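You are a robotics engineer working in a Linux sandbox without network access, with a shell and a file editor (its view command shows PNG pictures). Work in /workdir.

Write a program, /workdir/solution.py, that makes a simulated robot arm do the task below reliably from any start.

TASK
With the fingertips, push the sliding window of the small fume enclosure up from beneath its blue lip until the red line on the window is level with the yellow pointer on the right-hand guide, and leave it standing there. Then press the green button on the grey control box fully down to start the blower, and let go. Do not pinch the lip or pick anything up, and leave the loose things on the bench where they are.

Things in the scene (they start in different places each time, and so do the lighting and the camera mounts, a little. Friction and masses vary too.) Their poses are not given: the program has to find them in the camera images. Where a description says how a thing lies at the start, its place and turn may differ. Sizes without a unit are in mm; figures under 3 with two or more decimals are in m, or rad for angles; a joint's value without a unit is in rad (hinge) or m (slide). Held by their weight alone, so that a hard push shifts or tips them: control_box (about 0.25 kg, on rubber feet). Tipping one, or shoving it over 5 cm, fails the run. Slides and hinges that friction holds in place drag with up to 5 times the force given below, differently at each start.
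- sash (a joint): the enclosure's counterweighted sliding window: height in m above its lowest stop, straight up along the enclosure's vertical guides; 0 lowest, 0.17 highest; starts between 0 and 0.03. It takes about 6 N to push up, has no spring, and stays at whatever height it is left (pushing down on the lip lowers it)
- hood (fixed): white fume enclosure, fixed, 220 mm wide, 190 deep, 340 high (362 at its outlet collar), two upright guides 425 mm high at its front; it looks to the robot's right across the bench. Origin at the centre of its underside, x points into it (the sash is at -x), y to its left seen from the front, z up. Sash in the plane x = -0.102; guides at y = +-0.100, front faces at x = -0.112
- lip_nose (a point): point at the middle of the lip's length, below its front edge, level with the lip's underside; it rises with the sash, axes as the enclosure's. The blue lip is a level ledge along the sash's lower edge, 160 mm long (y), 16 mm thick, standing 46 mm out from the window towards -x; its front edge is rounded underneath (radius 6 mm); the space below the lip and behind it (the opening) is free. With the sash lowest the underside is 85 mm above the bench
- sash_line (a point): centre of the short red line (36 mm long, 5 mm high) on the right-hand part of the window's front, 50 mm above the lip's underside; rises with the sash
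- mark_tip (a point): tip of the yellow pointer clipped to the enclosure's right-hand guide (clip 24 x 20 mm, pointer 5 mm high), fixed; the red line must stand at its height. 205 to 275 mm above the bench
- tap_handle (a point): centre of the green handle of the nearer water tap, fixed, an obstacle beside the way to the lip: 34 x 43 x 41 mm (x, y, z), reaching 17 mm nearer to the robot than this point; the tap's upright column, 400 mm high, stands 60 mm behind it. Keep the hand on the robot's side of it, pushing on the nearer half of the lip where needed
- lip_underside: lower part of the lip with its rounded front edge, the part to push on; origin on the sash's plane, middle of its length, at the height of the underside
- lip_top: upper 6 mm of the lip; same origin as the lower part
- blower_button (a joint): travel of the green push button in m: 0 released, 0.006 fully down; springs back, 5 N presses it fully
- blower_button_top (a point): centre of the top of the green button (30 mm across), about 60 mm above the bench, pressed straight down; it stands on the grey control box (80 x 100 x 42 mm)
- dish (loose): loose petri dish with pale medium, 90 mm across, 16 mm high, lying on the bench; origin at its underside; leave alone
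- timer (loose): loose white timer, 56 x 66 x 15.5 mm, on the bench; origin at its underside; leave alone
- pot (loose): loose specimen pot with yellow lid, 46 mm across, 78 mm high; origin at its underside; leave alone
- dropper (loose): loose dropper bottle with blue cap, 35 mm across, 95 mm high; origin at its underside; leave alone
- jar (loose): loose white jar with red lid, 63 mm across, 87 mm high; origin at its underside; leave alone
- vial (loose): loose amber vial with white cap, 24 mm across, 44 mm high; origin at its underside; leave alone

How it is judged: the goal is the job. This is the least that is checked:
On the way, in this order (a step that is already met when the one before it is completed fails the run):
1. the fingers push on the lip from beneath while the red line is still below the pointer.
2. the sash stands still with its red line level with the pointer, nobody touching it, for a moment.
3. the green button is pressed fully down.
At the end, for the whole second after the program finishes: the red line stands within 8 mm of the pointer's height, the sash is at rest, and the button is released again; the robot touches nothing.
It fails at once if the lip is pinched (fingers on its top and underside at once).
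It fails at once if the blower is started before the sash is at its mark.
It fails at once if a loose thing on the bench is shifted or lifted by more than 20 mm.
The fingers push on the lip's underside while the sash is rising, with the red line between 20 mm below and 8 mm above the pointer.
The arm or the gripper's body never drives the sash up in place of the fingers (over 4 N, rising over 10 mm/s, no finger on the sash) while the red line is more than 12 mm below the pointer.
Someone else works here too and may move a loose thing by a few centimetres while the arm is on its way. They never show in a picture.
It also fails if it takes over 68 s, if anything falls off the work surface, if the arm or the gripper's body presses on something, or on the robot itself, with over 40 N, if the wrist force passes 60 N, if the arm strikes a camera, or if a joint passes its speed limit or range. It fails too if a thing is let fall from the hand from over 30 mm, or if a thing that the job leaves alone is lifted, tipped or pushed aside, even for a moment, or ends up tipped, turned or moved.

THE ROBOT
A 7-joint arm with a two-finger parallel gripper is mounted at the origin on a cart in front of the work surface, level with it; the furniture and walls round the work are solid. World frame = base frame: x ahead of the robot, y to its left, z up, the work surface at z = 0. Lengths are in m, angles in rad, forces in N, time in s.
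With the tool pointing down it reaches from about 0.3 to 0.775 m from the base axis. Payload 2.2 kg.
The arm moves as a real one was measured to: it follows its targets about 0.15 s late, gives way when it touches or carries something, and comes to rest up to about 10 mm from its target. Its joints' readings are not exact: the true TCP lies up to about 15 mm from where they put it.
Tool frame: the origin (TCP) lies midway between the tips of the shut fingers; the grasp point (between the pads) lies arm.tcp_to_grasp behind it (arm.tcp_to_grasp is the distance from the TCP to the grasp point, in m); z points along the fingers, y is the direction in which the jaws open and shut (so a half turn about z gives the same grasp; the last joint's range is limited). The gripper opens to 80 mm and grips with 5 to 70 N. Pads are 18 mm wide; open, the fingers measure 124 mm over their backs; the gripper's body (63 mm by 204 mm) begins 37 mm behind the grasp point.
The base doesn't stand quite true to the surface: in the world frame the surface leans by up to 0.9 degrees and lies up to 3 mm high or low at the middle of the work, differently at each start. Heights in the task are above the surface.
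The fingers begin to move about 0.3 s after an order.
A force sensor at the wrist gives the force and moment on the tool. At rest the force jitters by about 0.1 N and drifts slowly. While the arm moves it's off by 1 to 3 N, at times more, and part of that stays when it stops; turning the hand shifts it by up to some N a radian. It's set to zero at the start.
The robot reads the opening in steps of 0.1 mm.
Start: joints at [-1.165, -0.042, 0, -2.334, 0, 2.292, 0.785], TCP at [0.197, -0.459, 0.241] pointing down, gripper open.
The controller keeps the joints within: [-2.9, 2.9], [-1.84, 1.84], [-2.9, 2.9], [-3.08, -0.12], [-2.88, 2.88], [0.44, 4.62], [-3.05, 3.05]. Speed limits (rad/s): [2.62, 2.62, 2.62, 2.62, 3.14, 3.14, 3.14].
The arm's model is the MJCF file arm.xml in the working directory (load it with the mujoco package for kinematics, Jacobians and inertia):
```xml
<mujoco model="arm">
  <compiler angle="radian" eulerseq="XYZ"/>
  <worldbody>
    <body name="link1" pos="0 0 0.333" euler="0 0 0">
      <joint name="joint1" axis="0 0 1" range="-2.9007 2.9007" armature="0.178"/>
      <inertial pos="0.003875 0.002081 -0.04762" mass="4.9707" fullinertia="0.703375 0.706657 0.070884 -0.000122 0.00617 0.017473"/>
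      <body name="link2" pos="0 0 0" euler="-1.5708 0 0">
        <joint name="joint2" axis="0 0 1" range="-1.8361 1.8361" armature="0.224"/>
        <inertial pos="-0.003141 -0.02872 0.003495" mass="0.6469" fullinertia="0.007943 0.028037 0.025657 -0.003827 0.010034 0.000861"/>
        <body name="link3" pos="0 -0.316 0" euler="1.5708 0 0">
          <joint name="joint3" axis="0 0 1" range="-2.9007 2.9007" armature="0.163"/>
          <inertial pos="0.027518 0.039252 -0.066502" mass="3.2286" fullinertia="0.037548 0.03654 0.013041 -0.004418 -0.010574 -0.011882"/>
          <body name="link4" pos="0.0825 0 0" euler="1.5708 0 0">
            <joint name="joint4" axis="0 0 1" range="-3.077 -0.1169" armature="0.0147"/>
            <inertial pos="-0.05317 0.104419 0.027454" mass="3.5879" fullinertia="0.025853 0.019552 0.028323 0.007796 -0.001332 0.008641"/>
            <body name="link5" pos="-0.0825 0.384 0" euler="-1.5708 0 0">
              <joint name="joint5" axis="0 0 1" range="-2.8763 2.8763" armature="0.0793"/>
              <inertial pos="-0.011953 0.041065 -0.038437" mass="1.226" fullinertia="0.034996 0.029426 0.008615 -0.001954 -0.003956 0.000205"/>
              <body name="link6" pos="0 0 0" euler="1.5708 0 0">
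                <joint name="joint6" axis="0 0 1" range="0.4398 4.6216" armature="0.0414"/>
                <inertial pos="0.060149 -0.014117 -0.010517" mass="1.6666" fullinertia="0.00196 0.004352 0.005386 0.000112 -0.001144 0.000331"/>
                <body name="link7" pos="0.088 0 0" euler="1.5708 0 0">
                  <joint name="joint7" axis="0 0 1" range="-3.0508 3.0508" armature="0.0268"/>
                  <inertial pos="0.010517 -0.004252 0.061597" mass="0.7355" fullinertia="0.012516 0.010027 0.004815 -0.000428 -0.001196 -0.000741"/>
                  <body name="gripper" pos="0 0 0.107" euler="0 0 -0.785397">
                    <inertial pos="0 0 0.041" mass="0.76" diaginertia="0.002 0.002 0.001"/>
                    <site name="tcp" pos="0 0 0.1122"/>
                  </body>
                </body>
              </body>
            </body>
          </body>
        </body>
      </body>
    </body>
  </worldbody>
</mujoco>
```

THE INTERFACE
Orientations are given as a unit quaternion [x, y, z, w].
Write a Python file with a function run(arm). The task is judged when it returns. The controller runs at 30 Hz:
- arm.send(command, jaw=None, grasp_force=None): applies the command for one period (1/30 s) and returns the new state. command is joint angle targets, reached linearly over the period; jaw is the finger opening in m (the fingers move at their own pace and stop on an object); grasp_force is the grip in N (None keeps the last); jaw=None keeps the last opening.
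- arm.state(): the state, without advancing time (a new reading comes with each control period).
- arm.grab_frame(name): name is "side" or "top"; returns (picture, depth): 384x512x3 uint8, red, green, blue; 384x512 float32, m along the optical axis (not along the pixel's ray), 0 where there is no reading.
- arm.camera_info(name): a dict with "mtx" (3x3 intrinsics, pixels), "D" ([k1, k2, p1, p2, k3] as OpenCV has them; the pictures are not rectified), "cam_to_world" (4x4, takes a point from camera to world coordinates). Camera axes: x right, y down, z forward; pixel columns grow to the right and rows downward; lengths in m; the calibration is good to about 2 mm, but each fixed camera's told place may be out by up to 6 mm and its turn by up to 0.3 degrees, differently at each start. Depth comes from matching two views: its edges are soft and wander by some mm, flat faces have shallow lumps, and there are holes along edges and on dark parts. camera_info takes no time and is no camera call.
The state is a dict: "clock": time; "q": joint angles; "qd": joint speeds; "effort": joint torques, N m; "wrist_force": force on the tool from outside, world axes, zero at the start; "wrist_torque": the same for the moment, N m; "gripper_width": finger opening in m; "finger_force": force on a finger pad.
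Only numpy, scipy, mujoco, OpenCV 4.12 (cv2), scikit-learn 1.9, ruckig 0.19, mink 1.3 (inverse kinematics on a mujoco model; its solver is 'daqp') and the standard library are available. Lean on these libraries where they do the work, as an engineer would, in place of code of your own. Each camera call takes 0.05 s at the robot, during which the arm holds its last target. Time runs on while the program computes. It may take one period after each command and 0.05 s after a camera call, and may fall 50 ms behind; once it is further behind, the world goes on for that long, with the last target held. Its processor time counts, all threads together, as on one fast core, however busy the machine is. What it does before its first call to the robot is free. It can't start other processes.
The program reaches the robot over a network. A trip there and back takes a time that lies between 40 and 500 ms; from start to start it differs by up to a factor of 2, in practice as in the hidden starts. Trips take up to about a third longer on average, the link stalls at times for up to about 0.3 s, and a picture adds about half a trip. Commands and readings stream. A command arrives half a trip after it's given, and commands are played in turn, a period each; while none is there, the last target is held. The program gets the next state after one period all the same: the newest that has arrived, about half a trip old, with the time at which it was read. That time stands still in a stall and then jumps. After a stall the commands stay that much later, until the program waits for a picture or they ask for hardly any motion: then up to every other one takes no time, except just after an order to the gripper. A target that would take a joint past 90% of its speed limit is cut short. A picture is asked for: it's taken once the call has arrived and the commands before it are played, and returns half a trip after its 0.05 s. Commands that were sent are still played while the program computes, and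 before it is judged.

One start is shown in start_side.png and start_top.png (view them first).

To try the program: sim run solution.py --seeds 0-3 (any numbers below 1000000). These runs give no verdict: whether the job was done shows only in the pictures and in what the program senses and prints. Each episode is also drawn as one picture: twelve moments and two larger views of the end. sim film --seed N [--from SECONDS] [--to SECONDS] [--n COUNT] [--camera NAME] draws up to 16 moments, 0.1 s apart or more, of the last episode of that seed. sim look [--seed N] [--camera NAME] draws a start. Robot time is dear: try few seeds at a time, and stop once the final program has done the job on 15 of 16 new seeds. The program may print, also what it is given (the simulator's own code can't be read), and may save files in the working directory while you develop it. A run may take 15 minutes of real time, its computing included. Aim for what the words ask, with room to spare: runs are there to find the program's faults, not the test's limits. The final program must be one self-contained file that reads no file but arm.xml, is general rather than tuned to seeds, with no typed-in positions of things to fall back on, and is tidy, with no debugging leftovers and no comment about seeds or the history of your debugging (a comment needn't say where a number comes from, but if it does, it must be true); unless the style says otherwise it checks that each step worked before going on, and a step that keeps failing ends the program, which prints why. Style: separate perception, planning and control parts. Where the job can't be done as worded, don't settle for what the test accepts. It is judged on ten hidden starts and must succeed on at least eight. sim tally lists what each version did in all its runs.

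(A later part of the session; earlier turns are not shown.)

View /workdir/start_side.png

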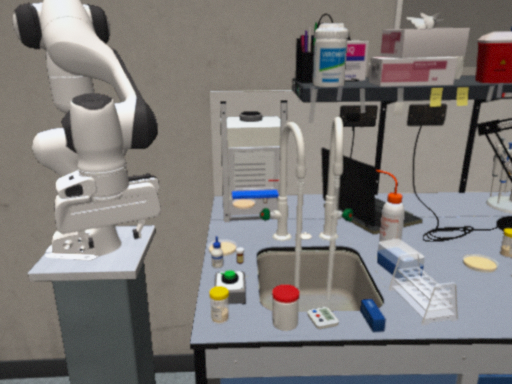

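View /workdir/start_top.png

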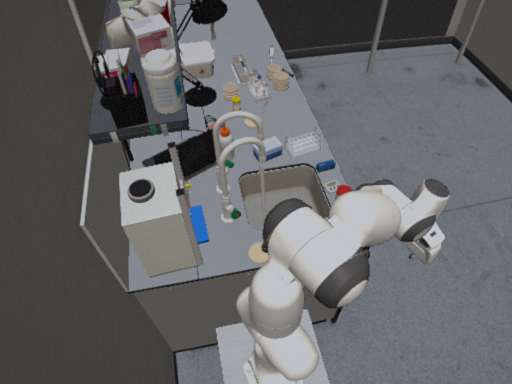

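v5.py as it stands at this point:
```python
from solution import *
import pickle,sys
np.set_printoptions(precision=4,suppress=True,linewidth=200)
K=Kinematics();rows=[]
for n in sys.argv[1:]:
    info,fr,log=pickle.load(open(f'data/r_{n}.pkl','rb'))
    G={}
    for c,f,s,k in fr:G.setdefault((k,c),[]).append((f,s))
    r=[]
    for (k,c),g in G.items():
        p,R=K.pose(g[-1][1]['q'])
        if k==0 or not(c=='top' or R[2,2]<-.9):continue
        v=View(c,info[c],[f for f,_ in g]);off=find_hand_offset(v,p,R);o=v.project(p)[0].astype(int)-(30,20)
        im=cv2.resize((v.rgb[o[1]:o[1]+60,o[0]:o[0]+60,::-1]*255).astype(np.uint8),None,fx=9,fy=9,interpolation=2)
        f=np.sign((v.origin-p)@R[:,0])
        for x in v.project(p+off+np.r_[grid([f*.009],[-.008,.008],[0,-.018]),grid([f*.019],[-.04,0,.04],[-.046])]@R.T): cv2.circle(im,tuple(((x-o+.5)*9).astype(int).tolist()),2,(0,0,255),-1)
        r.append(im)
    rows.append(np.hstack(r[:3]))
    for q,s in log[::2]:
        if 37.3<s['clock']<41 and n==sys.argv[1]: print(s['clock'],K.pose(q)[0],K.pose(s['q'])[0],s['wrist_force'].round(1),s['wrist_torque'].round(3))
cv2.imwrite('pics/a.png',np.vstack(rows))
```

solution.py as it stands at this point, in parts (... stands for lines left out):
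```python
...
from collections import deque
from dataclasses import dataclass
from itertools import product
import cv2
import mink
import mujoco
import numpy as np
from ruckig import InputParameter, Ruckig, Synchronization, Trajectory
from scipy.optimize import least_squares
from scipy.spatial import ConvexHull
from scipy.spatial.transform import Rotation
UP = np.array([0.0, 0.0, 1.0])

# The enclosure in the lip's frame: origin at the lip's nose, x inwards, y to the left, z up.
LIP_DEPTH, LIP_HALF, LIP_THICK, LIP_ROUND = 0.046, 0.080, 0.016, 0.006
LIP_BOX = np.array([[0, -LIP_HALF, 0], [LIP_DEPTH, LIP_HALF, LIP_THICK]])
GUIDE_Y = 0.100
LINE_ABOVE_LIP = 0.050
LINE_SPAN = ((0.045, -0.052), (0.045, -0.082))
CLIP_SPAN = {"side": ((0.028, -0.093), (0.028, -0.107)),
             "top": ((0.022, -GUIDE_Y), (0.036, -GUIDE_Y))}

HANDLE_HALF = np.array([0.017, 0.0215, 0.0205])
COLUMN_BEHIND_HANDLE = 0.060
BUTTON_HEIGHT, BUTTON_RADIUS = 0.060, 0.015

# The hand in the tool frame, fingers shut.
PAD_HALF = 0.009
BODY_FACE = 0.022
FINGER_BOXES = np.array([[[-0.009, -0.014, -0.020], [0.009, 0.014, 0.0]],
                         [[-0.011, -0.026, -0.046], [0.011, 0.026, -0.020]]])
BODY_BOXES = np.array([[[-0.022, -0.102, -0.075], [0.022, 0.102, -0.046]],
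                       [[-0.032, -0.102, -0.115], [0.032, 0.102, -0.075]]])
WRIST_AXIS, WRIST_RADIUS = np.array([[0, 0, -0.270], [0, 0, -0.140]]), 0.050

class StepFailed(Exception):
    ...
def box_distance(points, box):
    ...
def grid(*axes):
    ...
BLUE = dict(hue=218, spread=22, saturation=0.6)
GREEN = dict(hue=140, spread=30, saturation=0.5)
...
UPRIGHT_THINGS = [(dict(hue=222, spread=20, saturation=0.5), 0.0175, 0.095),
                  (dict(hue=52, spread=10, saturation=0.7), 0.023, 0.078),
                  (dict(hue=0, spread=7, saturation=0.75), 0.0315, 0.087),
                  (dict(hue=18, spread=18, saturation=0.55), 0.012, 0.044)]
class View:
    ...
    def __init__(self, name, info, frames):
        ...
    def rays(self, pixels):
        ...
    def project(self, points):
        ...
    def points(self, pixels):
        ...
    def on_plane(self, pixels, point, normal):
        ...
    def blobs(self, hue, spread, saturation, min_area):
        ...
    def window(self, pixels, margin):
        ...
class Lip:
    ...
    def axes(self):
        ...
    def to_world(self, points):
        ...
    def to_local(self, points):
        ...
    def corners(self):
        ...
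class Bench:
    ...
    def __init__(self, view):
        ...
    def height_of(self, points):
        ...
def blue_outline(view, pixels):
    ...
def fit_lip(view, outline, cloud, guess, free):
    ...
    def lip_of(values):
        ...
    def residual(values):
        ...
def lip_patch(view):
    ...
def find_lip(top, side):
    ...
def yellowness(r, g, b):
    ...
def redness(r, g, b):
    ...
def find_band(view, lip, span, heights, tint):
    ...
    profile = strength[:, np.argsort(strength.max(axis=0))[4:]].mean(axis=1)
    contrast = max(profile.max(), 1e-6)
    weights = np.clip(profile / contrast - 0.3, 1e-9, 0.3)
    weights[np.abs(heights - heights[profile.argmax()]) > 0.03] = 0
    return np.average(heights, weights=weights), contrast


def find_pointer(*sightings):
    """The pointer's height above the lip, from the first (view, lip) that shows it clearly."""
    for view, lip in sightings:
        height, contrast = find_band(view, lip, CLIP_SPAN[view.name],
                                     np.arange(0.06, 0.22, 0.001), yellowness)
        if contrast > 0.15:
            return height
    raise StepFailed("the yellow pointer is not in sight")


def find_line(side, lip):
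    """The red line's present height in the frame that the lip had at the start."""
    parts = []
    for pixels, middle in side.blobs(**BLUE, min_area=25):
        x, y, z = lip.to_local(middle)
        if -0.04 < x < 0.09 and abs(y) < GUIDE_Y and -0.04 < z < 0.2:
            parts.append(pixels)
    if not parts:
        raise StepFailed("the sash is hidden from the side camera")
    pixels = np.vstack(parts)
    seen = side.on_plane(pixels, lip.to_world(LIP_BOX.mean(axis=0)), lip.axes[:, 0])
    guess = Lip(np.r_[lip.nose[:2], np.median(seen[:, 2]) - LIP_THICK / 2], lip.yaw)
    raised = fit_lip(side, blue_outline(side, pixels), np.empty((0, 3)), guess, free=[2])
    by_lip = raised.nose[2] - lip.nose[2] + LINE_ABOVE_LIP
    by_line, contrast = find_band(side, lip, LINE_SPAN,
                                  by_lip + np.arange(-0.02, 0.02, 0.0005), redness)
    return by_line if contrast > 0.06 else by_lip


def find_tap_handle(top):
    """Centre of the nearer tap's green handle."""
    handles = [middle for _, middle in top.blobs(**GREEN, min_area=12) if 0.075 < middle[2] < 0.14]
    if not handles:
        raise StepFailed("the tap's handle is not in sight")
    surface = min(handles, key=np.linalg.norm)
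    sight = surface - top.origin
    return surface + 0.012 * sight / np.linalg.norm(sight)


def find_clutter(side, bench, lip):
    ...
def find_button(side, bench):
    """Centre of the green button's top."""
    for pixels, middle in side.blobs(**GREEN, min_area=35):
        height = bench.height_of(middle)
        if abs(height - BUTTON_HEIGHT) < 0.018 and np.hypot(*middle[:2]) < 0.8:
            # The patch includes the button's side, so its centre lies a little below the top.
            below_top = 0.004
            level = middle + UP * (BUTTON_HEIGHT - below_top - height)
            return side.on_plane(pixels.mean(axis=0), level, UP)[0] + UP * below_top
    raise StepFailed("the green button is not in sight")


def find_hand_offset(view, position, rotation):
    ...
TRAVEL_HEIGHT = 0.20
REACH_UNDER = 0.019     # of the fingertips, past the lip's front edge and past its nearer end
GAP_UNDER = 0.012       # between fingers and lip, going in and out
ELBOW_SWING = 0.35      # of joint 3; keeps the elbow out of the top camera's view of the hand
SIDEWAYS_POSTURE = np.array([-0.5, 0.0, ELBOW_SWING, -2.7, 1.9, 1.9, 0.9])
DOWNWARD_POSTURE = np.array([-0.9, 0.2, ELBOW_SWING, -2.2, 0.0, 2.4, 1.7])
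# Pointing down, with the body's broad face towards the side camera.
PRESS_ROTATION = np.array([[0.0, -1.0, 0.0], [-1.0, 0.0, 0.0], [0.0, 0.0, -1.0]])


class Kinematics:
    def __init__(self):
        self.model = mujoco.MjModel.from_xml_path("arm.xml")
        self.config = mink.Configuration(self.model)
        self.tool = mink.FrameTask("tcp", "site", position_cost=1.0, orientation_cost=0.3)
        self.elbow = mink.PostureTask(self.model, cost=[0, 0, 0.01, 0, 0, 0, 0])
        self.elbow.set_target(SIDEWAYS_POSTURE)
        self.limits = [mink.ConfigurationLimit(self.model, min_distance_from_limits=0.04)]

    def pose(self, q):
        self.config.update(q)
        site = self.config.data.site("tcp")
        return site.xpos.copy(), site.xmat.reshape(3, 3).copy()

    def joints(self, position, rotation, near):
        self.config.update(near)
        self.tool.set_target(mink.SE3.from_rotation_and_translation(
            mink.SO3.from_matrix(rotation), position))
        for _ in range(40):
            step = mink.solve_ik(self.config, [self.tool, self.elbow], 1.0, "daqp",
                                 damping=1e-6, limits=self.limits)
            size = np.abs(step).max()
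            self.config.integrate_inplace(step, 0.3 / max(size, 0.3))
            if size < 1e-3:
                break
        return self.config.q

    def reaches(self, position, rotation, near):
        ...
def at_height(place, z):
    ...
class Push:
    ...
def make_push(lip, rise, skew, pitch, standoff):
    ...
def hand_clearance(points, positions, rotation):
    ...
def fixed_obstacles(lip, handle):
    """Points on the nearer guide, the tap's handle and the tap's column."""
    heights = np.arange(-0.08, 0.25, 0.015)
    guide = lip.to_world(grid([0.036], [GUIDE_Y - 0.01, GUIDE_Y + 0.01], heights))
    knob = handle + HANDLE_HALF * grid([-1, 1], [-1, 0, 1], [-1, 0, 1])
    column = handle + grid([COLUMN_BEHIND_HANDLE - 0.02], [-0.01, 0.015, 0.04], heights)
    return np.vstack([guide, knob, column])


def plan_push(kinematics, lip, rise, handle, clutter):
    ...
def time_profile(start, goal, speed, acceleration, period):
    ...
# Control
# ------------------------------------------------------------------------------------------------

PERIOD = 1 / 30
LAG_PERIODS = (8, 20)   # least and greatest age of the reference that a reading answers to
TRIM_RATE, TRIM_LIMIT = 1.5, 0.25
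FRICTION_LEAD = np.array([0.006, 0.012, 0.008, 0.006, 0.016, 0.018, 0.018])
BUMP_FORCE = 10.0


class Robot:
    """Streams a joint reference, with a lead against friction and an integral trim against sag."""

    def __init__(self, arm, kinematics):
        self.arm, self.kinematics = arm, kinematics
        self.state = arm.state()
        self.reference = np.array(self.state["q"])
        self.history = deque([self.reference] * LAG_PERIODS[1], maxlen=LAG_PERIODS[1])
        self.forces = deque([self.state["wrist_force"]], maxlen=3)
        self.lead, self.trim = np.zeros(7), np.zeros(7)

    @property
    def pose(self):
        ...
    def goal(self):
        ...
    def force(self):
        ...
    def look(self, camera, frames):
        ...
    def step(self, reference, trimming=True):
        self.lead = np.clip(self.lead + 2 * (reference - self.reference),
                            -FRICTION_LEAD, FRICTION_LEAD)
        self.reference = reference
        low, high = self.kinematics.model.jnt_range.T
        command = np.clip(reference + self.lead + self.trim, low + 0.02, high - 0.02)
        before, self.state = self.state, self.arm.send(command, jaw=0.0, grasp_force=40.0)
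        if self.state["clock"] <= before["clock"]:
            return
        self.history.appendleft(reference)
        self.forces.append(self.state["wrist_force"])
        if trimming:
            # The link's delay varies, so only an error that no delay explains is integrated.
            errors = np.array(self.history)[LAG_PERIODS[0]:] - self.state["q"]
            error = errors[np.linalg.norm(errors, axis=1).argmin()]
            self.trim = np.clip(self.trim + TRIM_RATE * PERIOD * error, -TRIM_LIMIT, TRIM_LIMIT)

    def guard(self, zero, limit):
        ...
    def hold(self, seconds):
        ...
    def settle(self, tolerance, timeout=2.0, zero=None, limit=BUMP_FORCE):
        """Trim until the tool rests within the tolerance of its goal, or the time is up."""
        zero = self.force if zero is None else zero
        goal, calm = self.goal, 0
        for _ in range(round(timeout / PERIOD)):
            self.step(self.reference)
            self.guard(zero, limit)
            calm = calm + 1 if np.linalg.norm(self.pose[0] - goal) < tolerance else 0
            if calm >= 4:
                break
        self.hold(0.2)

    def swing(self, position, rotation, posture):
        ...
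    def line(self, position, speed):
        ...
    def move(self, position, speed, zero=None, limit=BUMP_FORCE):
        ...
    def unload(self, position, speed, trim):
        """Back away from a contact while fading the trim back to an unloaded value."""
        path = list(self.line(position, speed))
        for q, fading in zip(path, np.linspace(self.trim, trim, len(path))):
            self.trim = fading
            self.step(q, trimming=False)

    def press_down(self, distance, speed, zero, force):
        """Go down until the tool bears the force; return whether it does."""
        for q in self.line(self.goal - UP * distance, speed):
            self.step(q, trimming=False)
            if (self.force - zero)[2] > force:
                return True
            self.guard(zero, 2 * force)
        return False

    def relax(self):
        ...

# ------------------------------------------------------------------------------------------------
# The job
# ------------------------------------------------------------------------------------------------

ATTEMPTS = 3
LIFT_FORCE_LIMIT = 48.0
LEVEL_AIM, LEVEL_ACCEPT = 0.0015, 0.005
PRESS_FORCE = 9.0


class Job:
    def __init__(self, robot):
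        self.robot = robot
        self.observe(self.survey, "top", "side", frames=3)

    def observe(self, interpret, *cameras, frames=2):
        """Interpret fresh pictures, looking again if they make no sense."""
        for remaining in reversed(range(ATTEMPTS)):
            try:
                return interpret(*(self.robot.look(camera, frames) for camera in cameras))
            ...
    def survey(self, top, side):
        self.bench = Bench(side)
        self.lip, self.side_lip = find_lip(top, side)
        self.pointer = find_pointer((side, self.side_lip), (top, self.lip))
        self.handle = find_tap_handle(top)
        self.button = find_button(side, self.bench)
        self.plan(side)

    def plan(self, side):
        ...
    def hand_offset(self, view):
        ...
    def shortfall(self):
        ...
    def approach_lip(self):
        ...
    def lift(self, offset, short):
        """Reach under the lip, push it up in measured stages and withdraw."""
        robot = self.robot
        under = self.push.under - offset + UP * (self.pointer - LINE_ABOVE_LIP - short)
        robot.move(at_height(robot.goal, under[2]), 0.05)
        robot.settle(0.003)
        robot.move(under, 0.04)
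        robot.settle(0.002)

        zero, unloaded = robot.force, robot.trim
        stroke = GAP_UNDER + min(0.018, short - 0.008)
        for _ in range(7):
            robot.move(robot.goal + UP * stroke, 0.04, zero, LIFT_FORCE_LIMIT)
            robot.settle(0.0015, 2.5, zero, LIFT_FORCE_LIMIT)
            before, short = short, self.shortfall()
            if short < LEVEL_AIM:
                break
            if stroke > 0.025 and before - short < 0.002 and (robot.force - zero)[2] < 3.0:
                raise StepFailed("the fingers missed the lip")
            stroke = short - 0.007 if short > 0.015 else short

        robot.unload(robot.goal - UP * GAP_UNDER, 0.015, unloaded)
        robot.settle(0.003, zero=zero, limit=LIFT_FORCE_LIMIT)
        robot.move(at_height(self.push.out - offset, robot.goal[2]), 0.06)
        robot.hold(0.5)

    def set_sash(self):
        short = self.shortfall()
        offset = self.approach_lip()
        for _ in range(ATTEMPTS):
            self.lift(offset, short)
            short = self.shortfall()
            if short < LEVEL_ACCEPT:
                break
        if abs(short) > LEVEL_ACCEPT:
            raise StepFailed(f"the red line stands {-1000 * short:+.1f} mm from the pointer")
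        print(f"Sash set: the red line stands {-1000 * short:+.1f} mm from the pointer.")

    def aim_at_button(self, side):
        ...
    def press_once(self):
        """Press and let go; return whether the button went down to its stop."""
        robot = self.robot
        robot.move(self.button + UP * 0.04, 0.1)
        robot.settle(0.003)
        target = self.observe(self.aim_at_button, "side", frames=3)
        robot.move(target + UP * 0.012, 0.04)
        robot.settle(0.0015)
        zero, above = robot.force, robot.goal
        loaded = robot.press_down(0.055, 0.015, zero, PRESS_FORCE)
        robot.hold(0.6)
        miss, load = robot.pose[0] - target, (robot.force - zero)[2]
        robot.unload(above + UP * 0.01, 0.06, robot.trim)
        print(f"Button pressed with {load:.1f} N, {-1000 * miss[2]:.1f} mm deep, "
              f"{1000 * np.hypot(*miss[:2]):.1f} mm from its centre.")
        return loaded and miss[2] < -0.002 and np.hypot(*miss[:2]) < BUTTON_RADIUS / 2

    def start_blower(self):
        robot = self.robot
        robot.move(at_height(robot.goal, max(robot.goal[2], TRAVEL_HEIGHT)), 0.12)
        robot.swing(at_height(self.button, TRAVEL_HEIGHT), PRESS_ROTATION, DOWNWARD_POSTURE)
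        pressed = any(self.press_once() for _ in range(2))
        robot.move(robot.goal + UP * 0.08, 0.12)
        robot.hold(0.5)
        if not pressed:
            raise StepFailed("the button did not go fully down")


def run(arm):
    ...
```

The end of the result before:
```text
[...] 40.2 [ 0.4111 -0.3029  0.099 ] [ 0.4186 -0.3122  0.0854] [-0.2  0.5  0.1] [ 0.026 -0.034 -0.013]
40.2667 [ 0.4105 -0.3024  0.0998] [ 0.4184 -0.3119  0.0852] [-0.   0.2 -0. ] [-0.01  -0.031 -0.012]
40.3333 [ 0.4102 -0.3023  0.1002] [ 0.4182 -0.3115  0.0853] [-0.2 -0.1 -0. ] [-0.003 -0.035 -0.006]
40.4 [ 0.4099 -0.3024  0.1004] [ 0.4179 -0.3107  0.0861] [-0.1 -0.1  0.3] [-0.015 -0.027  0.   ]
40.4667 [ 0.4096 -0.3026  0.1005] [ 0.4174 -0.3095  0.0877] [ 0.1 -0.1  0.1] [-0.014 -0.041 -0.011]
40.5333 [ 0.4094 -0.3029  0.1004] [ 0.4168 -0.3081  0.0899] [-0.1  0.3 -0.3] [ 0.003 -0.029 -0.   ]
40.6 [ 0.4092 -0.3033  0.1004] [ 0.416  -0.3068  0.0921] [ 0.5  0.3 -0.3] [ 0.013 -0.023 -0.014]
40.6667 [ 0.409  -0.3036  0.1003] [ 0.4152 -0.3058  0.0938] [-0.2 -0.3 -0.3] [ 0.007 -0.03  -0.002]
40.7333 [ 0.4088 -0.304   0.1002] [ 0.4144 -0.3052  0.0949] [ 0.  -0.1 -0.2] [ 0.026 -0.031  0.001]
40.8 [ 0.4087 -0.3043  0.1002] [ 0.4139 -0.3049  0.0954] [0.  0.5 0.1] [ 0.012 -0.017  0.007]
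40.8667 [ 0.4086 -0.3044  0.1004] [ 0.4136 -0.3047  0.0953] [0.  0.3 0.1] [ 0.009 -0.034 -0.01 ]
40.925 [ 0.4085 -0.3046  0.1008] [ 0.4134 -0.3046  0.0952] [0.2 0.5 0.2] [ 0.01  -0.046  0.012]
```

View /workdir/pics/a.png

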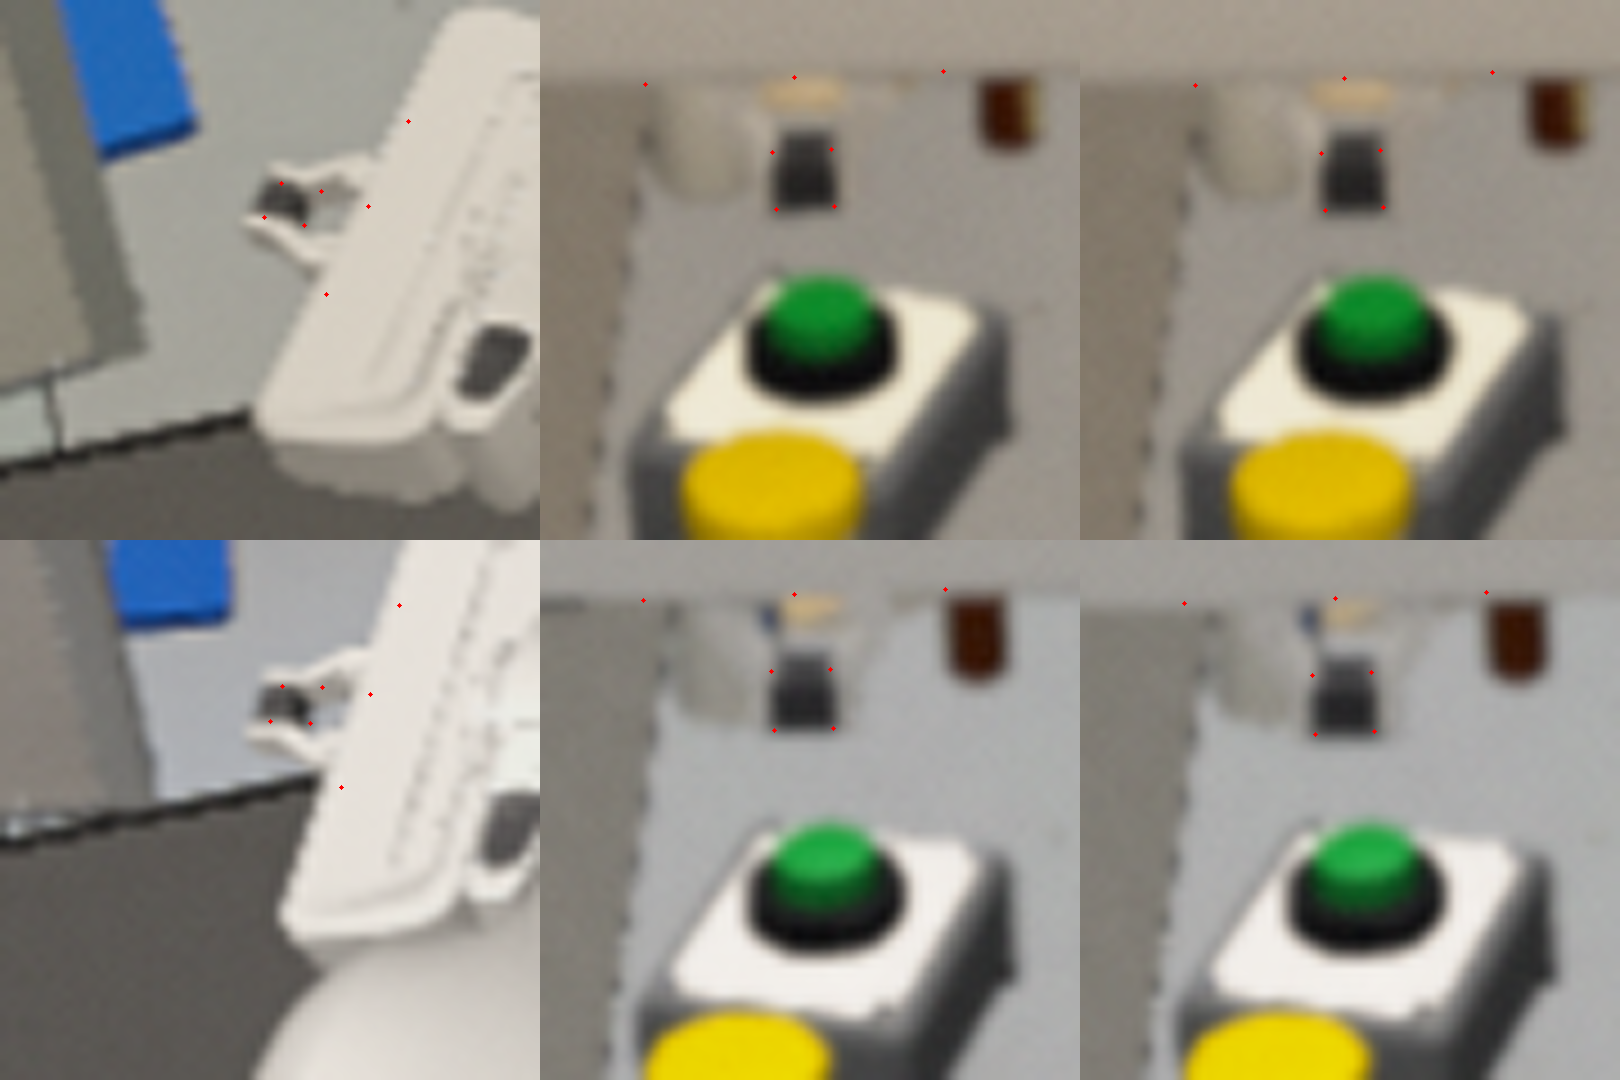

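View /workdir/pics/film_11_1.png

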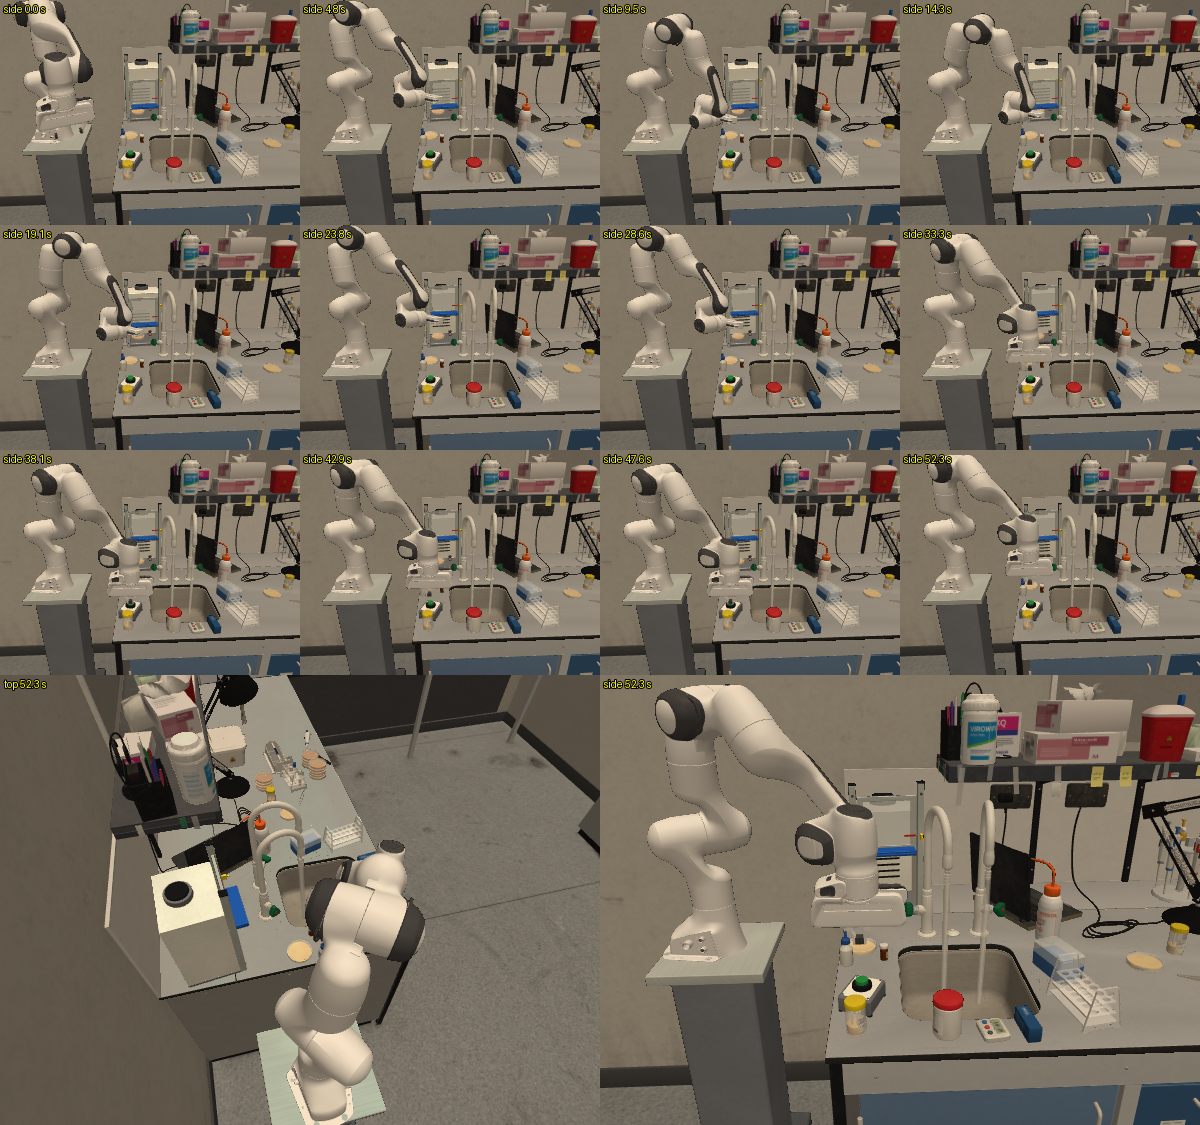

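```bash
cd /workdir; python - <<'E'
s=open('solution.py').read()
def rep(a,b):
    global s
    assert a in s,a
    s=s.replace(a,b)
rep("BUTTON_HEIGHT, BUTTON_RADIUS = 0.060, 0.015","BUTTON_HEIGHT, BUTTON_TRAVEL = 0.063, 0.006")
rep("below_top = 0.004","below_top = 0.006")
rep("abs(height - BUTTON_HEIGHT) < 0.018","-0.022 < height - BUTTON_HEIGHT < 0.014")
a=s.index('    def press_down');b=s.index('    def relax')
s=s[:a]+'''    def press_down(self, distance, speed, force):
        """Go down until the tool bears the force; return the load and the travel under load."""
        zero, last_free = self.force, self.pose[0][2]
        for q in self.line(self.goal - UP * distance, speed):
            self.step(q, trimming=False)
            load = (self.force - zero)[2]
            if load > force:
                break
            if load < TOUCH_FORCE:
                last_free = self.pose[0][2]
            self.guard(zero, 2 * force)
        self.hold(0.6)
        return (self.force - zero)[2], last_free - self.pose[0][2]

'''+s[b:]
rep("BUMP_FORCE = 10.0","SIDE_PLAY = 0.004       # left untrimmed under load, where friction holds the fingers in place\nTOUCH_FORCE, BUMP_FORCE = 1.2, 10.0")
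a=s.index('        zero, above = robot.force');b=s.index('    def start_blower')
s=s[:a]+'''        load, travel = robot.press_down(0.055, 0.015, PRESS_FORCE)
        robot.unload(target + UP * 0.025, 0.06, robot.trim)
        print(f"Button pressed with {load:.1f} N; it gave way by {1000 * travel:.1f} mm.")
        return load > 0.8 * PRESS_FORCE and travel > BUTTON_TRAVEL / 2

'''+s[b:]
rep('''            # The link's delay varies, so only an error that no delay explains is integrated.
            errors = np.array(self.history)[LAG_PERIODS[0]:] - self.state["q"]
            error = errors[np.linalg.norm(errors, axis=1).argmin()]
            self.trim = np.clip(self.trim + TRIM_RATE * PERIOD * error, -TRIM_LIMIT, TRIM_LIMIT)
''','''            self.trim = np.clip(self.trim + TRIM_RATE * PERIOD * self.joint_error(),
                                -TRIM_LIMIT, TRIM_LIMIT)

    def excused(self, miss):
        """The part of a position error that lies within the present sideways play."""
        return np.r_[np.clip(miss[:2], -self.play, self.play), 0.0]

    def joint_error(self):
        """The error that neither the link's varying delay nor the sideways play explains."""
        q = self.state["q"]
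        errors = np.array(self.history)[LAG_PERIODS[0]:] - q
        error = errors[np.linalg.norm(errors, axis=1).argmin()]
        jacobian = self.kinematics.jacobian(q)
        return error - np.linalg.pinv(jacobian)[:, :3] @ self.excused(jacobian[:3] @ error)
''')
rep("np.zeros(7), np.zeros(7)\n","np.zeros(7), np.zeros(7)\n        self.play = 0.0\n")
rep("            calm = calm + 1 if np.linalg.norm(self.pose[0] - goal) < tolerance else 0","            miss = goal - self.pose[0]\n            calm = calm + 1 if np.linalg.norm(miss - self.excused(miss)) < tolerance else 0")
rep("    def joints(self, position",'''    def jacobian(self, q):
        self.config.update(q)
        jacobian = np.zeros((6, 7))
        mujoco.mj_jacSite(self.model, self.config.data, jacobian[:3], jacobian[3:],
                          self.model.site("tcp").id)
        return jacobian

    def joints(self, position''')
rep("        zero, unloaded = robot.force, robot.trim\n","        zero, unloaded = robot.force, robot.trim\n        robot.play = SIDE_PLAY\n")
rep("zero=zero, limit=LIFT_FORCE_LIMIT)\n","zero=zero, limit=LIFT_FORCE_LIMIT)\n        robot.play = 0.0\n")
open('solution.py','w').write(s)
E
cat > v6.py <<'E'
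from solution import *
import pickle,sys
np.set_printoptions(precision=4,suppress=True,linewidth=200)
K=Kinematics()
for n in sys.argv[2:]:
    info,fr,log=pickle.load(open(f'data/r_{n}.pkl','rb'));print(n)
    for q,s in log[::int(sys.argv[1])]:
        p,R=K.pose(s['q'])
        if s['clock']<9 or R[2,2]<-.6:continue
        F=s['wrist_force']@R;T=s['wrist_torque']@R
        c=np.array([(-T[2]-.0095*F[1])/F[0],(T[1]-.0095*F[2])/F[0]]) if abs(F[0])>4 else ''
        print('%.1f'%s['clock'],K.pose(q)[0],p,s['wrist_force'].round(1),c)
E
python v6.py 30 35268 87104;cat solution.py rec.py > dbg.py; sim run dbg.py --seeds 3-6
```

```text
35268
10.4 [0.3907 0.095  0.0792] [0.3931 0.0938 0.0767] [ 0.2 -0.  -0.8] 
11.4 [0.4119 0.1227 0.0761] [0.3964 0.1107 0.0786] [ 0.2 -0.2 -1.5] 
12.4 [0.4252 0.1322 0.0708] [0.4219 0.1342 0.0762] [-0.2 -0.2 -0.8] 
13.4 [0.4302 0.1405 0.072 ] [0.4251 0.1393 0.0753] [-0.3 -0.1 -0.6] 
14.4 [0.4288 0.1398 0.1016] [0.4314 0.1396 0.0833] [-0.5  0.2 -0.5] 
15.4 [0.4207 0.1411 0.1167] [0.4309 0.1392 0.0912] [  9.1   2.7 -15.2] [0.0099 0.2981]
16.4 [0.4188 0.1436 0.1282] [0.4245 0.1386 0.1037] [  6.4  -0.5 -15. ] [0.005  0.2939]
17.4 [0.4209 0.1456 0.1295] [0.4247 0.139  0.1061] [  3.7  -4.  -15.1] [0.0051 0.2835]
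18.9 [0.4204 0.1479 0.1602] [0.4253 0.139  0.1231] [  1.8  -2.3 -15. ] [0.0064 0.2908]
19.9 [0.4172 0.1515 0.1946] [0.4259 0.1394 0.1626] [  3.5  -6.1 -15.1] [0.0059 0.2854]
20.9 [0.4157 0.1538 0.2064] [0.4253 0.1398 0.1883] [  5.1  -8.7 -12.3] [0.0007 0.2944]
21.9 [0.417  0.1547 0.2128] [0.4253 0.1398 0.1914] [  6.7  -8.9 -14.7] [0.0002 0.287 ]
23.5 [0.4172 0.1556 0.2221] [0.4255 0.1399 0.1942] [  6.   -9.9 -15.1] [0.0004 0.2809]
25.0 [0.4231 0.1498 0.2058] [0.425  0.1404 0.2021] [ 3.6 -7.  -8. ] [-0.0027  0.3329]
26.0 [0.4319 0.1384 0.1905] [0.4261 0.1411 0.192 ] [-0.3  0.3 -1. ] 
27.0 [0.4294 0.1092 0.1934] [0.4292 0.1256 0.1913] [-0.   0.9 -0.3] 
28.5 [0.4277 0.0977 0.1931] [0.426  0.097  0.1906] [-0.3  0.3 -0.7] 
29.5 [0.424  0.0701 0.1883] [0.4288 0.0915 0.199 ] [-0.5  0.5 -1.3] 
87104
9.6 [0.3289 0.0846 0.0613] [0.3257 0.086  0.0663] [-0.4 -0.7 -0.1] 
10.6 [0.3649 0.101  0.0597] [0.3514 0.0953 0.0655] [-0.2 -0.4 -0.4] 
11.6 [0.3863 0.11   0.0599] [0.3818 0.1095 0.064 ] [-0.3 -0.4 -0.5] 
12.6 [0.3873 0.1106 0.0785] [0.3839 0.1089 0.0645] [-0.1 -0.9 -0.6] 
13.6 [0.3821 0.1154 0.103 ] [0.3846 0.1109 0.0844] [  4.4  -2.  -10.3] [-0.012   0.3198]
14.6 [0.3805 0.1136 0.1146] [0.3845 0.1105 0.0913] [  5.    1.8 -14. ] [-0.005   0.3203]
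16.0 [0.379  0.1125 0.1195] [0.3845 0.1105 0.095 ] [  6.1   1.5 -14.2] [-0.0065  0.3143]
17.0 [0.3724 0.1134 0.1556] [0.3845 0.1101 0.126 ] [  9.9   2.1 -15.1] [-0.0065  0.2982]
18.0 [0.3724 0.113  0.1615] [0.3818 0.1093 0.1436] [  9.4   0.1 -13.8] [-0.0115  0.3185]
19.0 [0.3753 0.113  0.1639] [0.3819 0.1093 0.1437] [  8.8   0.9 -14.2] [-0.0097  0.3173]
20.0 [0.3772 0.1131 0.1653] [0.3821 0.1093 0.1441] [  5.9   0.5 -14.4] [-0.008   0.3061]
21.4 [0.3789 0.1136 0.1756] [0.3822 0.1092 0.1539] [  3.8  -0.4 -14.4] [-0.0067  0.3   ]
22.4 [0.3812 0.1138 0.1764] [0.3822 0.1092 0.154 ] [  3.7  -0.7 -14.5] [-0.0064  0.2968]
23.4 [0.3836 0.1139 0.1769] [0.3823 0.1092 0.1541] [  3.   -0.7 -14.4] [-0.0061  0.2996]
24.8 [0.3877 0.1113 0.1511] [0.3824 0.1093 0.1536] [-0.2 -3.1 -5.1] [-0.0075  0.429 ]
25.8 [0.3883 0.1086 0.1407] [0.3834 0.1119 0.1443] [-0.5 -0.4  0.1] 
26.8 [0.3783 0.0885 0.1408] [0.3846 0.1057 0.1424] [-0.2 -0.3  0.7] 
27.8 [0.3731 0.0664 0.1441] [0.373  0.0652 0.1404] [ 0.1 -0.2  0. ] 
29.2 [0.3686 0.0643 0.2013] [0.3808 0.0652 0.1743] [-0.6 -2.2  0.9] 
30.2 [ 0.3721 -0.0312  0.1702] [0.3674 0.0277 0.1867] [-1.7  1.7 -0.7] 
seed 3: ran (38.41 s, 0.32 s of it while the program computed)
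  peaks (forces smoothed over 0.04 s; joint_speed as a share of its limit): {'wrist_N': 15.15, 'joint_speed': 0.38}
  printed:
    1.1 find_lip (array([0.4727, 0.106 , 0.102 ]), array([0.4744, 0.1093, 0.0984]), 90) | tcp [ 0.1972 -0.459   0.241 ] F [ 0.  -0.1  0. ]
    1.1 find_band ('side', array([0.1363, 0.4941, 0.1395])) | tcp [ 0.1972 -0.459   0.241 ] F [ 0.  -0.1  0. ]
    1.1 find_button [ 0.4036 -0.3327  0.0548] | tcp [ 0.1972 -0.459   0.241 ] F [ 0.  -0.1  0. ]
    1.2 plan_push (array([30., 14.]), array([-0.024 ,  0.1   , -0.0265]), array([0.0195, 0.0449])) | tcp [ 0.1972 -0.459   0.241 ] F [-0.1  0.   0. ]
    1.6 find_band ('side', array([0.0505, 0.2119, 0.0497])) | tcp [ 0.1972 -0.459   0.241 ] F [-0.1 -0.1 -0.1]
    4.5 plan_push (array([30., 14.]), array([-0.024 ,  0.1   , -0.0265]), array([0.0195, 0.0453])) | tcp [0.4027 0.071  0.1972] F [-0.4 -0.3 -0.3]
    8.3 find_hand_offset [ 0.0013 -0.0082 -0.0046] | tcp [0.3735 0.0805 0.0809] F [-0.  -0.5 -0.5]
    16.0 find_band ('side', array([0.0737, 0.1882, 0.073 ])) | tcp [0.4139 0.1319 0.1099] F [  3.   -1.6 -14.6]
    18.5 find_band ('side', array([0.1301, 0.1966, 0.1285])) | tcp [0.4133 0.132  0.1665] F [  4.1  -3.2 -13.6]
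    19.9 find_band ('side', array([0.1351, 0.2322, 0.1343])) | tcp [0.4132 0.132  0.1716] F [  4.1  -4.2 -13.9]
    23.8 find_band ('side', array([0.1349, 0.2253, 0.1339])) | tcp [0.4061 0.0878 0.1588] F [ 0.4 -0.  -0.5]
    Sash set: the red line stands -1.3 mm from the pointer.
    30.4 find_button [ 0.4038 -0.3326  0.0548] | tcp [ 0.4044 -0.3332  0.0954] F [ 0.5 -0.1 -0.1]
    30.4 find_hand_offset [-0.0021  0.0086 -0.0076] | tcp [ 0.4044 -0.3332  0.0954] F [ 0.5 -0.1 -0.1]
    Button pressed with 10.7 N; it gave way by 6.0 mm.
    data/r_77671.pkl
seed 4: ran (43.07 s, 0.23 s of it while the program computed)
  peaks (forces smoothed over 0.04 s; joint_speed as a share of its limit): {'wrist_N': 16.8, 'joint_speed': 0.38}
  printed:
    1.4 find_lip (array([0.4771, 0.1217, 0.107 ]), array([0.4786, 0.1176, 0.1132]), 82) | tcp [ 0.1972 -0.459   0.241 ] F [ 0. -0.  0.]
    1.4 find_band ('side', array([0.1526, 0.4297, 0.1395])) | tcp [ 0.1972 -0.459   0.241 ] F [ 0.1  0.1 -0.1]
    1.4 find_button [ 0.4123 -0.3148  0.067 ] | tcp [ 0.1972 -0.459   0.241 ] F [ 0.1  0.1 -0.1]
    1.5 plan_push (array([38., 14.]), array([-0.032 ,  0.08  , -0.0265]), array([0.0195, 0.0639])) | tcp [ 0.1972 -0.459   0.241 ] F [-0.  0.  0.]
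    2.0 find_band ('side', array([0.0498, 0.2588, 0.0499])) | tcp [ 0.1972 -0.459   0.241 ] F [-0.   0.1 -0. ]
    5.3 plan_push (array([38., 14.]), array([-0.032 ,  0.08  , -0.0265]), array([0.0195, 0.0646])) | tcp [0.4027 0.0967 0.1969] F [ 0.3  0.6 -0.2]
    9.2 find_hand_offset [-0.0059 -0.005  -0.0108] | tcp [0.3942 0.1005 0.0854] F [ 0.4 -0.  -0.3]
    16.5 find_band ('side', array([0.0729, 0.2358, 0.0734])) | tcp [0.4299 0.1529 0.1218] F [  5.2   1.9 -11.4]
    20.9 find_band ('side', array([0.1434, 0.2321, 0.1438])) | tcp [0.4254 0.153  0.1937] F [  7.9   1.4 -11.5]
    22.4 find_band ('side', array([0.1528, 0.2492, 0.1531])) | tcp [0.4247 0.153  0.2038] F [  8.1   1.2 -10.7]
    26.2 find_band ('side', array([0.1528, 0.2451, 0.1532])) | tcp [0.4165 0.1105 0.1907] F [ 0.4  0.5 -0.2]
    Sash set: the red line stands +0.2 mm from the pointer.
    32.9 find_button [ 0.412  -0.3154  0.067 ] | tcp [ 0.4121 -0.3147  0.1076] F [-0.3  0.2 -0.4]
    32.9 find_hand_offset [-0.0073  0.0037 -0.0047] | tcp [ 0.4121 -0.3147  0.1076] F [-0.3  0.2 -0.4]
    Button pressed with 15.5 N; it gave way by 5.5 mm.
    data/r_11551.pkl
seed 5: ran (42.09 s, 0.24 s of it while the program computed)
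  peaks (forces smoothed over 0.04 s; joint_speed as a share of its limit): {'wrist_N': 12.93, 'joint_speed': 0.38}
  printed:
    1.3 find_lip (array([0.5109, 0.0985, 0.0845]), array([0.508 , 0.103 , 0.0923]), 85) | tcp [ 0.1972 -0.459   0.241 ] F [-0.1 -0.   0. ]
    1.3 find_band ('side', array([0.1498, 0.5152, 0.1395])) | tcp [ 0.1972 -0.459   0.241 ] F [-0.1 -0.   0. ]
    1.3 find_button [ 0.4234 -0.2443  0.0629] | tcp [ 0.1972 -0.459   0.241 ] F [-0.1 -0.   0. ]
    1.4 plan_push (array([40., 14.]), array([-0.012 ,  0.115 , -0.0266]), array([0.0161, 0.0485])) | tcp [ 0.1972 -0.459   0.241 ] F [-0.1 -0.1 -0.1]
    1.8 find_band ('side', array([0.0488, 0.1778, 0.0497])) | tcp [ 0.1972 -0.459   0.241 ] F [-0.  -0.2 -0. ]
    5.0 plan_push (array([40., 14.]), array([-0.012 ,  0.115 , -0.0266]), array([0.0161, 0.0489])) | tcp [0.4372 0.0704 0.199 ] F [ 0.2 -1.3  0.3]
    9.0 find_hand_offset [-0.0041 -0.0086 -0.0051] | tcp [0.3958 0.0957 0.0637] F [ 0.2 -1.  -0.1]
    16.8 find_band ('side', array([0.0697, 0.1696, 0.0694])) | tcp [0.4598 0.1296 0.0917] F [ 4.3 -0.7 -7.7]
    21.8 find_band ('side', array([0.1404, 0.2335, 0.1408])) | tcp [0.4563 0.1299 0.1641] F [ 3.8 -1.1 -7.3]
    23.3 find_band ('side', array([0.1509, 0.1981, 0.1512])) | tcp [0.4564 0.1298 0.175 ] F [ 3.8 -1.1 -7.2]
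    26.9 find_band ('side', array([0.1509, 0.1921, 0.1508])) | tcp [0.4496 0.0868 0.1625] F [ 0.2 -0.9 -0.1]
    Sash set: the red line stands +1.1 mm from the pointer.
    33.8 find_button [ 0.4234 -0.2445  0.0628] | tcp [ 0.4236 -0.2444  0.1034] F [ 1.  -0.4 -0.1]
    33.8 find_hand_offset [-0.0093  0.0074 -0.0006] | tcp [ 0.4236 -0.2444  0.1034] F [ 1.  -0.4 -0.1]
    Button pressed with 12.0 N; it gave way by 6.4 mm.
    data/r_74718.pkl
seed 6: ran (43.78 s, 0.28 s of it while the program computed)
  peaks (forces smoothed over 0.04 s; joint_speed as a share of its limit): {'wrist_N': 14.43, 'joint_speed': 0.38}
  printed:
    1.4 find_lip (array([0.5282, 0.1604, 0.1093]), array([0.5353, 0.1622, 0.1116]), 87) | tcp [ 0.1972 -0.459   0.241 ] F [-0.1 -0.   0.2]
    1.4 find_band ('side', array([0.1495, 0.4743, 0.1395])) | tcp [ 0.1972 -0.459   0.241 ] F [-0.1 -0.   0.2]
    1.4 find_button [ 0.428  -0.2161  0.0698] | tcp [ 0.1972 -0.459   0.241 ] F [-0.1 -0.   0.2]
    1.5 plan_push (array([38., 14.]), array([-0.024 ,  0.1   , -0.0266]), array([0.0171, 0.0486])) | tcp [ 0.1972 -0.459   0.241 ] F [-0.   0.1  0.1]
    2.0 find_band ('side', array([0.05  , 0.1292, 0.0496])) | tcp [ 0.1972 -0.459   0.241 ] F [-0.   0.1  0.2]
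    5.3 plan_push (array([38., 14.]), array([-0.024 ,  0.1   , -0.0266]), array([0.0171, 0.0515])) | tcp [0.4504 0.1302 0.1939] F [-0.5 -0.6  0.3]
    9.2 find_hand_offset [-0.0038 -0.0041 -0.0029] | tcp [0.4277 0.1405 0.0879] F [ 0.1 -0.3  0.8]
    17.1 find_band ('side', array([0.0722, 0.1132, 0.0729])) | tcp [0.4773 0.186  0.1162] F [  6.8   1.3 -10.2]
    21.7 find_band ('side', array([0.1405, 0.1301, 0.1413])) | tcp [0.4721 0.1858 0.1855] F [  8.6  -0.8 -10.2]
    23.2 find_band ('side', array([0.1514, 0.1478, 0.1508])) | tcp [0.4717 0.1859 0.1958] F [  8.7  -0.8 -10.2]
    27.1 find_band ('side', array([0.1514, 0.1471, 0.1506])) | tcp [0.4673 0.1433 0.1828] F [ 0.  -0.5  0.7]
    Sash set: the red line stands +1.9 mm from the pointer.
    34.0 find_button [ 0.4277 -0.2164  0.0698] | tcp [ 0.4282 -0.2162  0.1097] F [-0.1 -0.   0.4]
    34.0 find_hand_offset [-0.0024  0.0118 -0.0011] | tcp [ 0.4282 -0.2162  0.1097] F [-0.1 -0.   0.4]
    Button pressed with 12.0 N; it gave way by 5.8 mm.
    data/r_74599.pkl
seed 3 drawn, picture: /workdir/pics/film_15_3.png
seed 4 drawn, picture: /workdir/pics/film_15_4.png
seed 5 drawn, picture: /workdir/pics/film_15_5.png
seed 6 drawn, picture: /workdir/pics/film_15_6.png
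4 run
```

```bash
cd /workdir; python - <<'E'
s=open('solution.py').read()
def rep(a,b):
    global s
    assert a in s,a
    s=s.replace(a,b)
rep("BODY_FACE = 0.022","BODY_FACE = 0.019")
a=s.index('def find_pointer');b=s.index('def find_line')
s=s[:a]+'''def find_pointer(side, side_lip, top, top_lip):
    """The pointer's height above the lip: best from the side, unless the tap hides it there."""
    heights = np.arange(0.06, 0.22, 0.001)
    by_side, side_contrast = find_band(side, side_lip, CLIP_ACROSS, heights, yellowness)
    by_top, top_contrast = find_band(top, top_lip, CLIP_ALONG, heights, yellowness)
    if side_contrast > 0.15 and (abs(by_side - by_top) < 0.012 or side_contrast > top_contrast):
        return by_side
    if top_contrast > 0.3:
        print("The pointer is not clear from the side; taking its height from the top camera.")
        return by_top
    raise StepFailed("the yellow pointer is not in sight")


'''+s[b:]
a=s.index('CLIP_SPAN = {');b=s.index('\nHANDLE_HALF')
s=s[:a]+'''CLIP_ACROSS = ((0.028, -0.093), (0.028, -0.107))
CLIP_ALONG = ((0.022, -GUIDE_Y), (0.036, -GUIDE_Y))
'''+s[b:]
rep("LINE_SPAN = ","# Level spans, as the (x, y) of their ends, through the red line and through the pointer's clip.\nLINE_SPAN = ")
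rep("    handles = [middle for _, middle in top.blobs(**GREEN, min_area=12) if 0.075 < middle[2] < 0.14]\n","""    bench = Bench(top)
    handles = [middle for _, middle in top.blobs(**GREEN, min_area=12)
               if 0.08 < bench.height_of(middle) < 0.14]
""")
rep("find_pointer((side, self.side_lip), (top, self.lip))","find_pointer(side, self.side_lip, top, self.lip)")
rep("robot.move(robot.goal + UP * stroke, 0.04,","robot.move(at_height(under, robot.pose[0][2] + stroke), 0.04,")
rep("LEVEL_AIM, LEVEL_ACCEPT = 0.0015, 0.005","LEVEL_AIM, LEVEL_RETRY, LEVEL_ACCEPT = 0.002, 0.004, 0.006")
rep("            if short < LEVEL_ACCEPT:","            if short < LEVEL_RETRY:")
rep("class Job:\n",'class Job:\n    """Surveys the scene when made; `set_sash` and `start_blower` then do the work."""\n\n')
rep("class Kinematics:\n",'class Kinematics:\n    """Between joint angles and the tool\'s position and rotation matrix."""\n\n')
open('solution.py','w').write(s)
E
cat solution.py rec.py > dbg.py; sim run solution.py --seeds 100-105
```

```text
seed 100: ran (5.27 s)
  peaks (forces smoothed over 0.04 s; joint_speed as a share of its limit): {'wrist_N': 0.11, 'joint_speed': 0.0}
  printed:
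    Stopped: the tap's handle is not in sight.
seed 101: ran (40.51 s, 0.06 s of it while the program computed)
  peaks (forces smoothed over 0.04 s; joint_speed as a share of its limit): {'wrist_N': 13.17, 'joint_speed': 0.38}
  printed:
    Sash set: the red line stands -1.1 mm from the pointer.
    Button pressed with 12.2 N; it gave way by 6.0 mm.
seed 102: ran (40.08 s, 0.1 s of it while the program computed)
  peaks (forces smoothed over 0.04 s; joint_speed as a share of its limit): {'wrist_N': 16.6, 'joint_speed': 0.38}
  printed:
    Sash set: the red line stands -0.3 mm from the pointer.
    Button pressed with 12.8 N; it gave way by 6.4 mm.
seed 103: ran (39.53 s, 0.12 s of it while the program computed)
  peaks (forces smoothed over 0.04 s; joint_speed as a share of its limit): {'wrist_N': 12.42, 'joint_speed': 0.38}
  printed:
    Sash set: the red line stands +0.6 mm from the pointer.
    Button pressed with 11.6 N; it gave way by 5.9 mm.
seed 104: ran (43.75 s, 0.09 s of it while the program computed)
  peaks (forces smoothed over 0.04 s; joint_speed as a share of its limit): {'wrist_N': 16.86, 'joint_speed': 0.38}
  printed:
    The pointer is not clear from the side; taking its height from the top camera.
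    Sash set: the red line stands +0.4 mm from the pointer.
    Button pressed with 11.9 N; it gave way by 5.8 mm.
seed 105: ran (43.03 s, 0.11 s of it while the program computed)
  peaks (forces smoothed over 0.04 s; joint_speed as a share of its limit): {'wrist_N': 16.87, 'joint_speed': 0.38}
  printed:
    Sash set: the red line stands +0.1 mm from the pointer.
    Button pressed with 11.4 N; it gave way by 5.9 mm.
seed 100 drawn, picture: /workdir/pics/film_21_100.png
seed 101 drawn, picture: /workdir/pics/film_21_101.png
seed 102 drawn, picture: /workdir/pics/film_21_102.png
seed 103 drawn, picture: /workdir/pics/film_21_103.png
seed 104 drawn, picture: /workdir/pics/film_21_104.png
seed 105 drawn, picture: /workdir/pics/film_21_105.png
6 run
```

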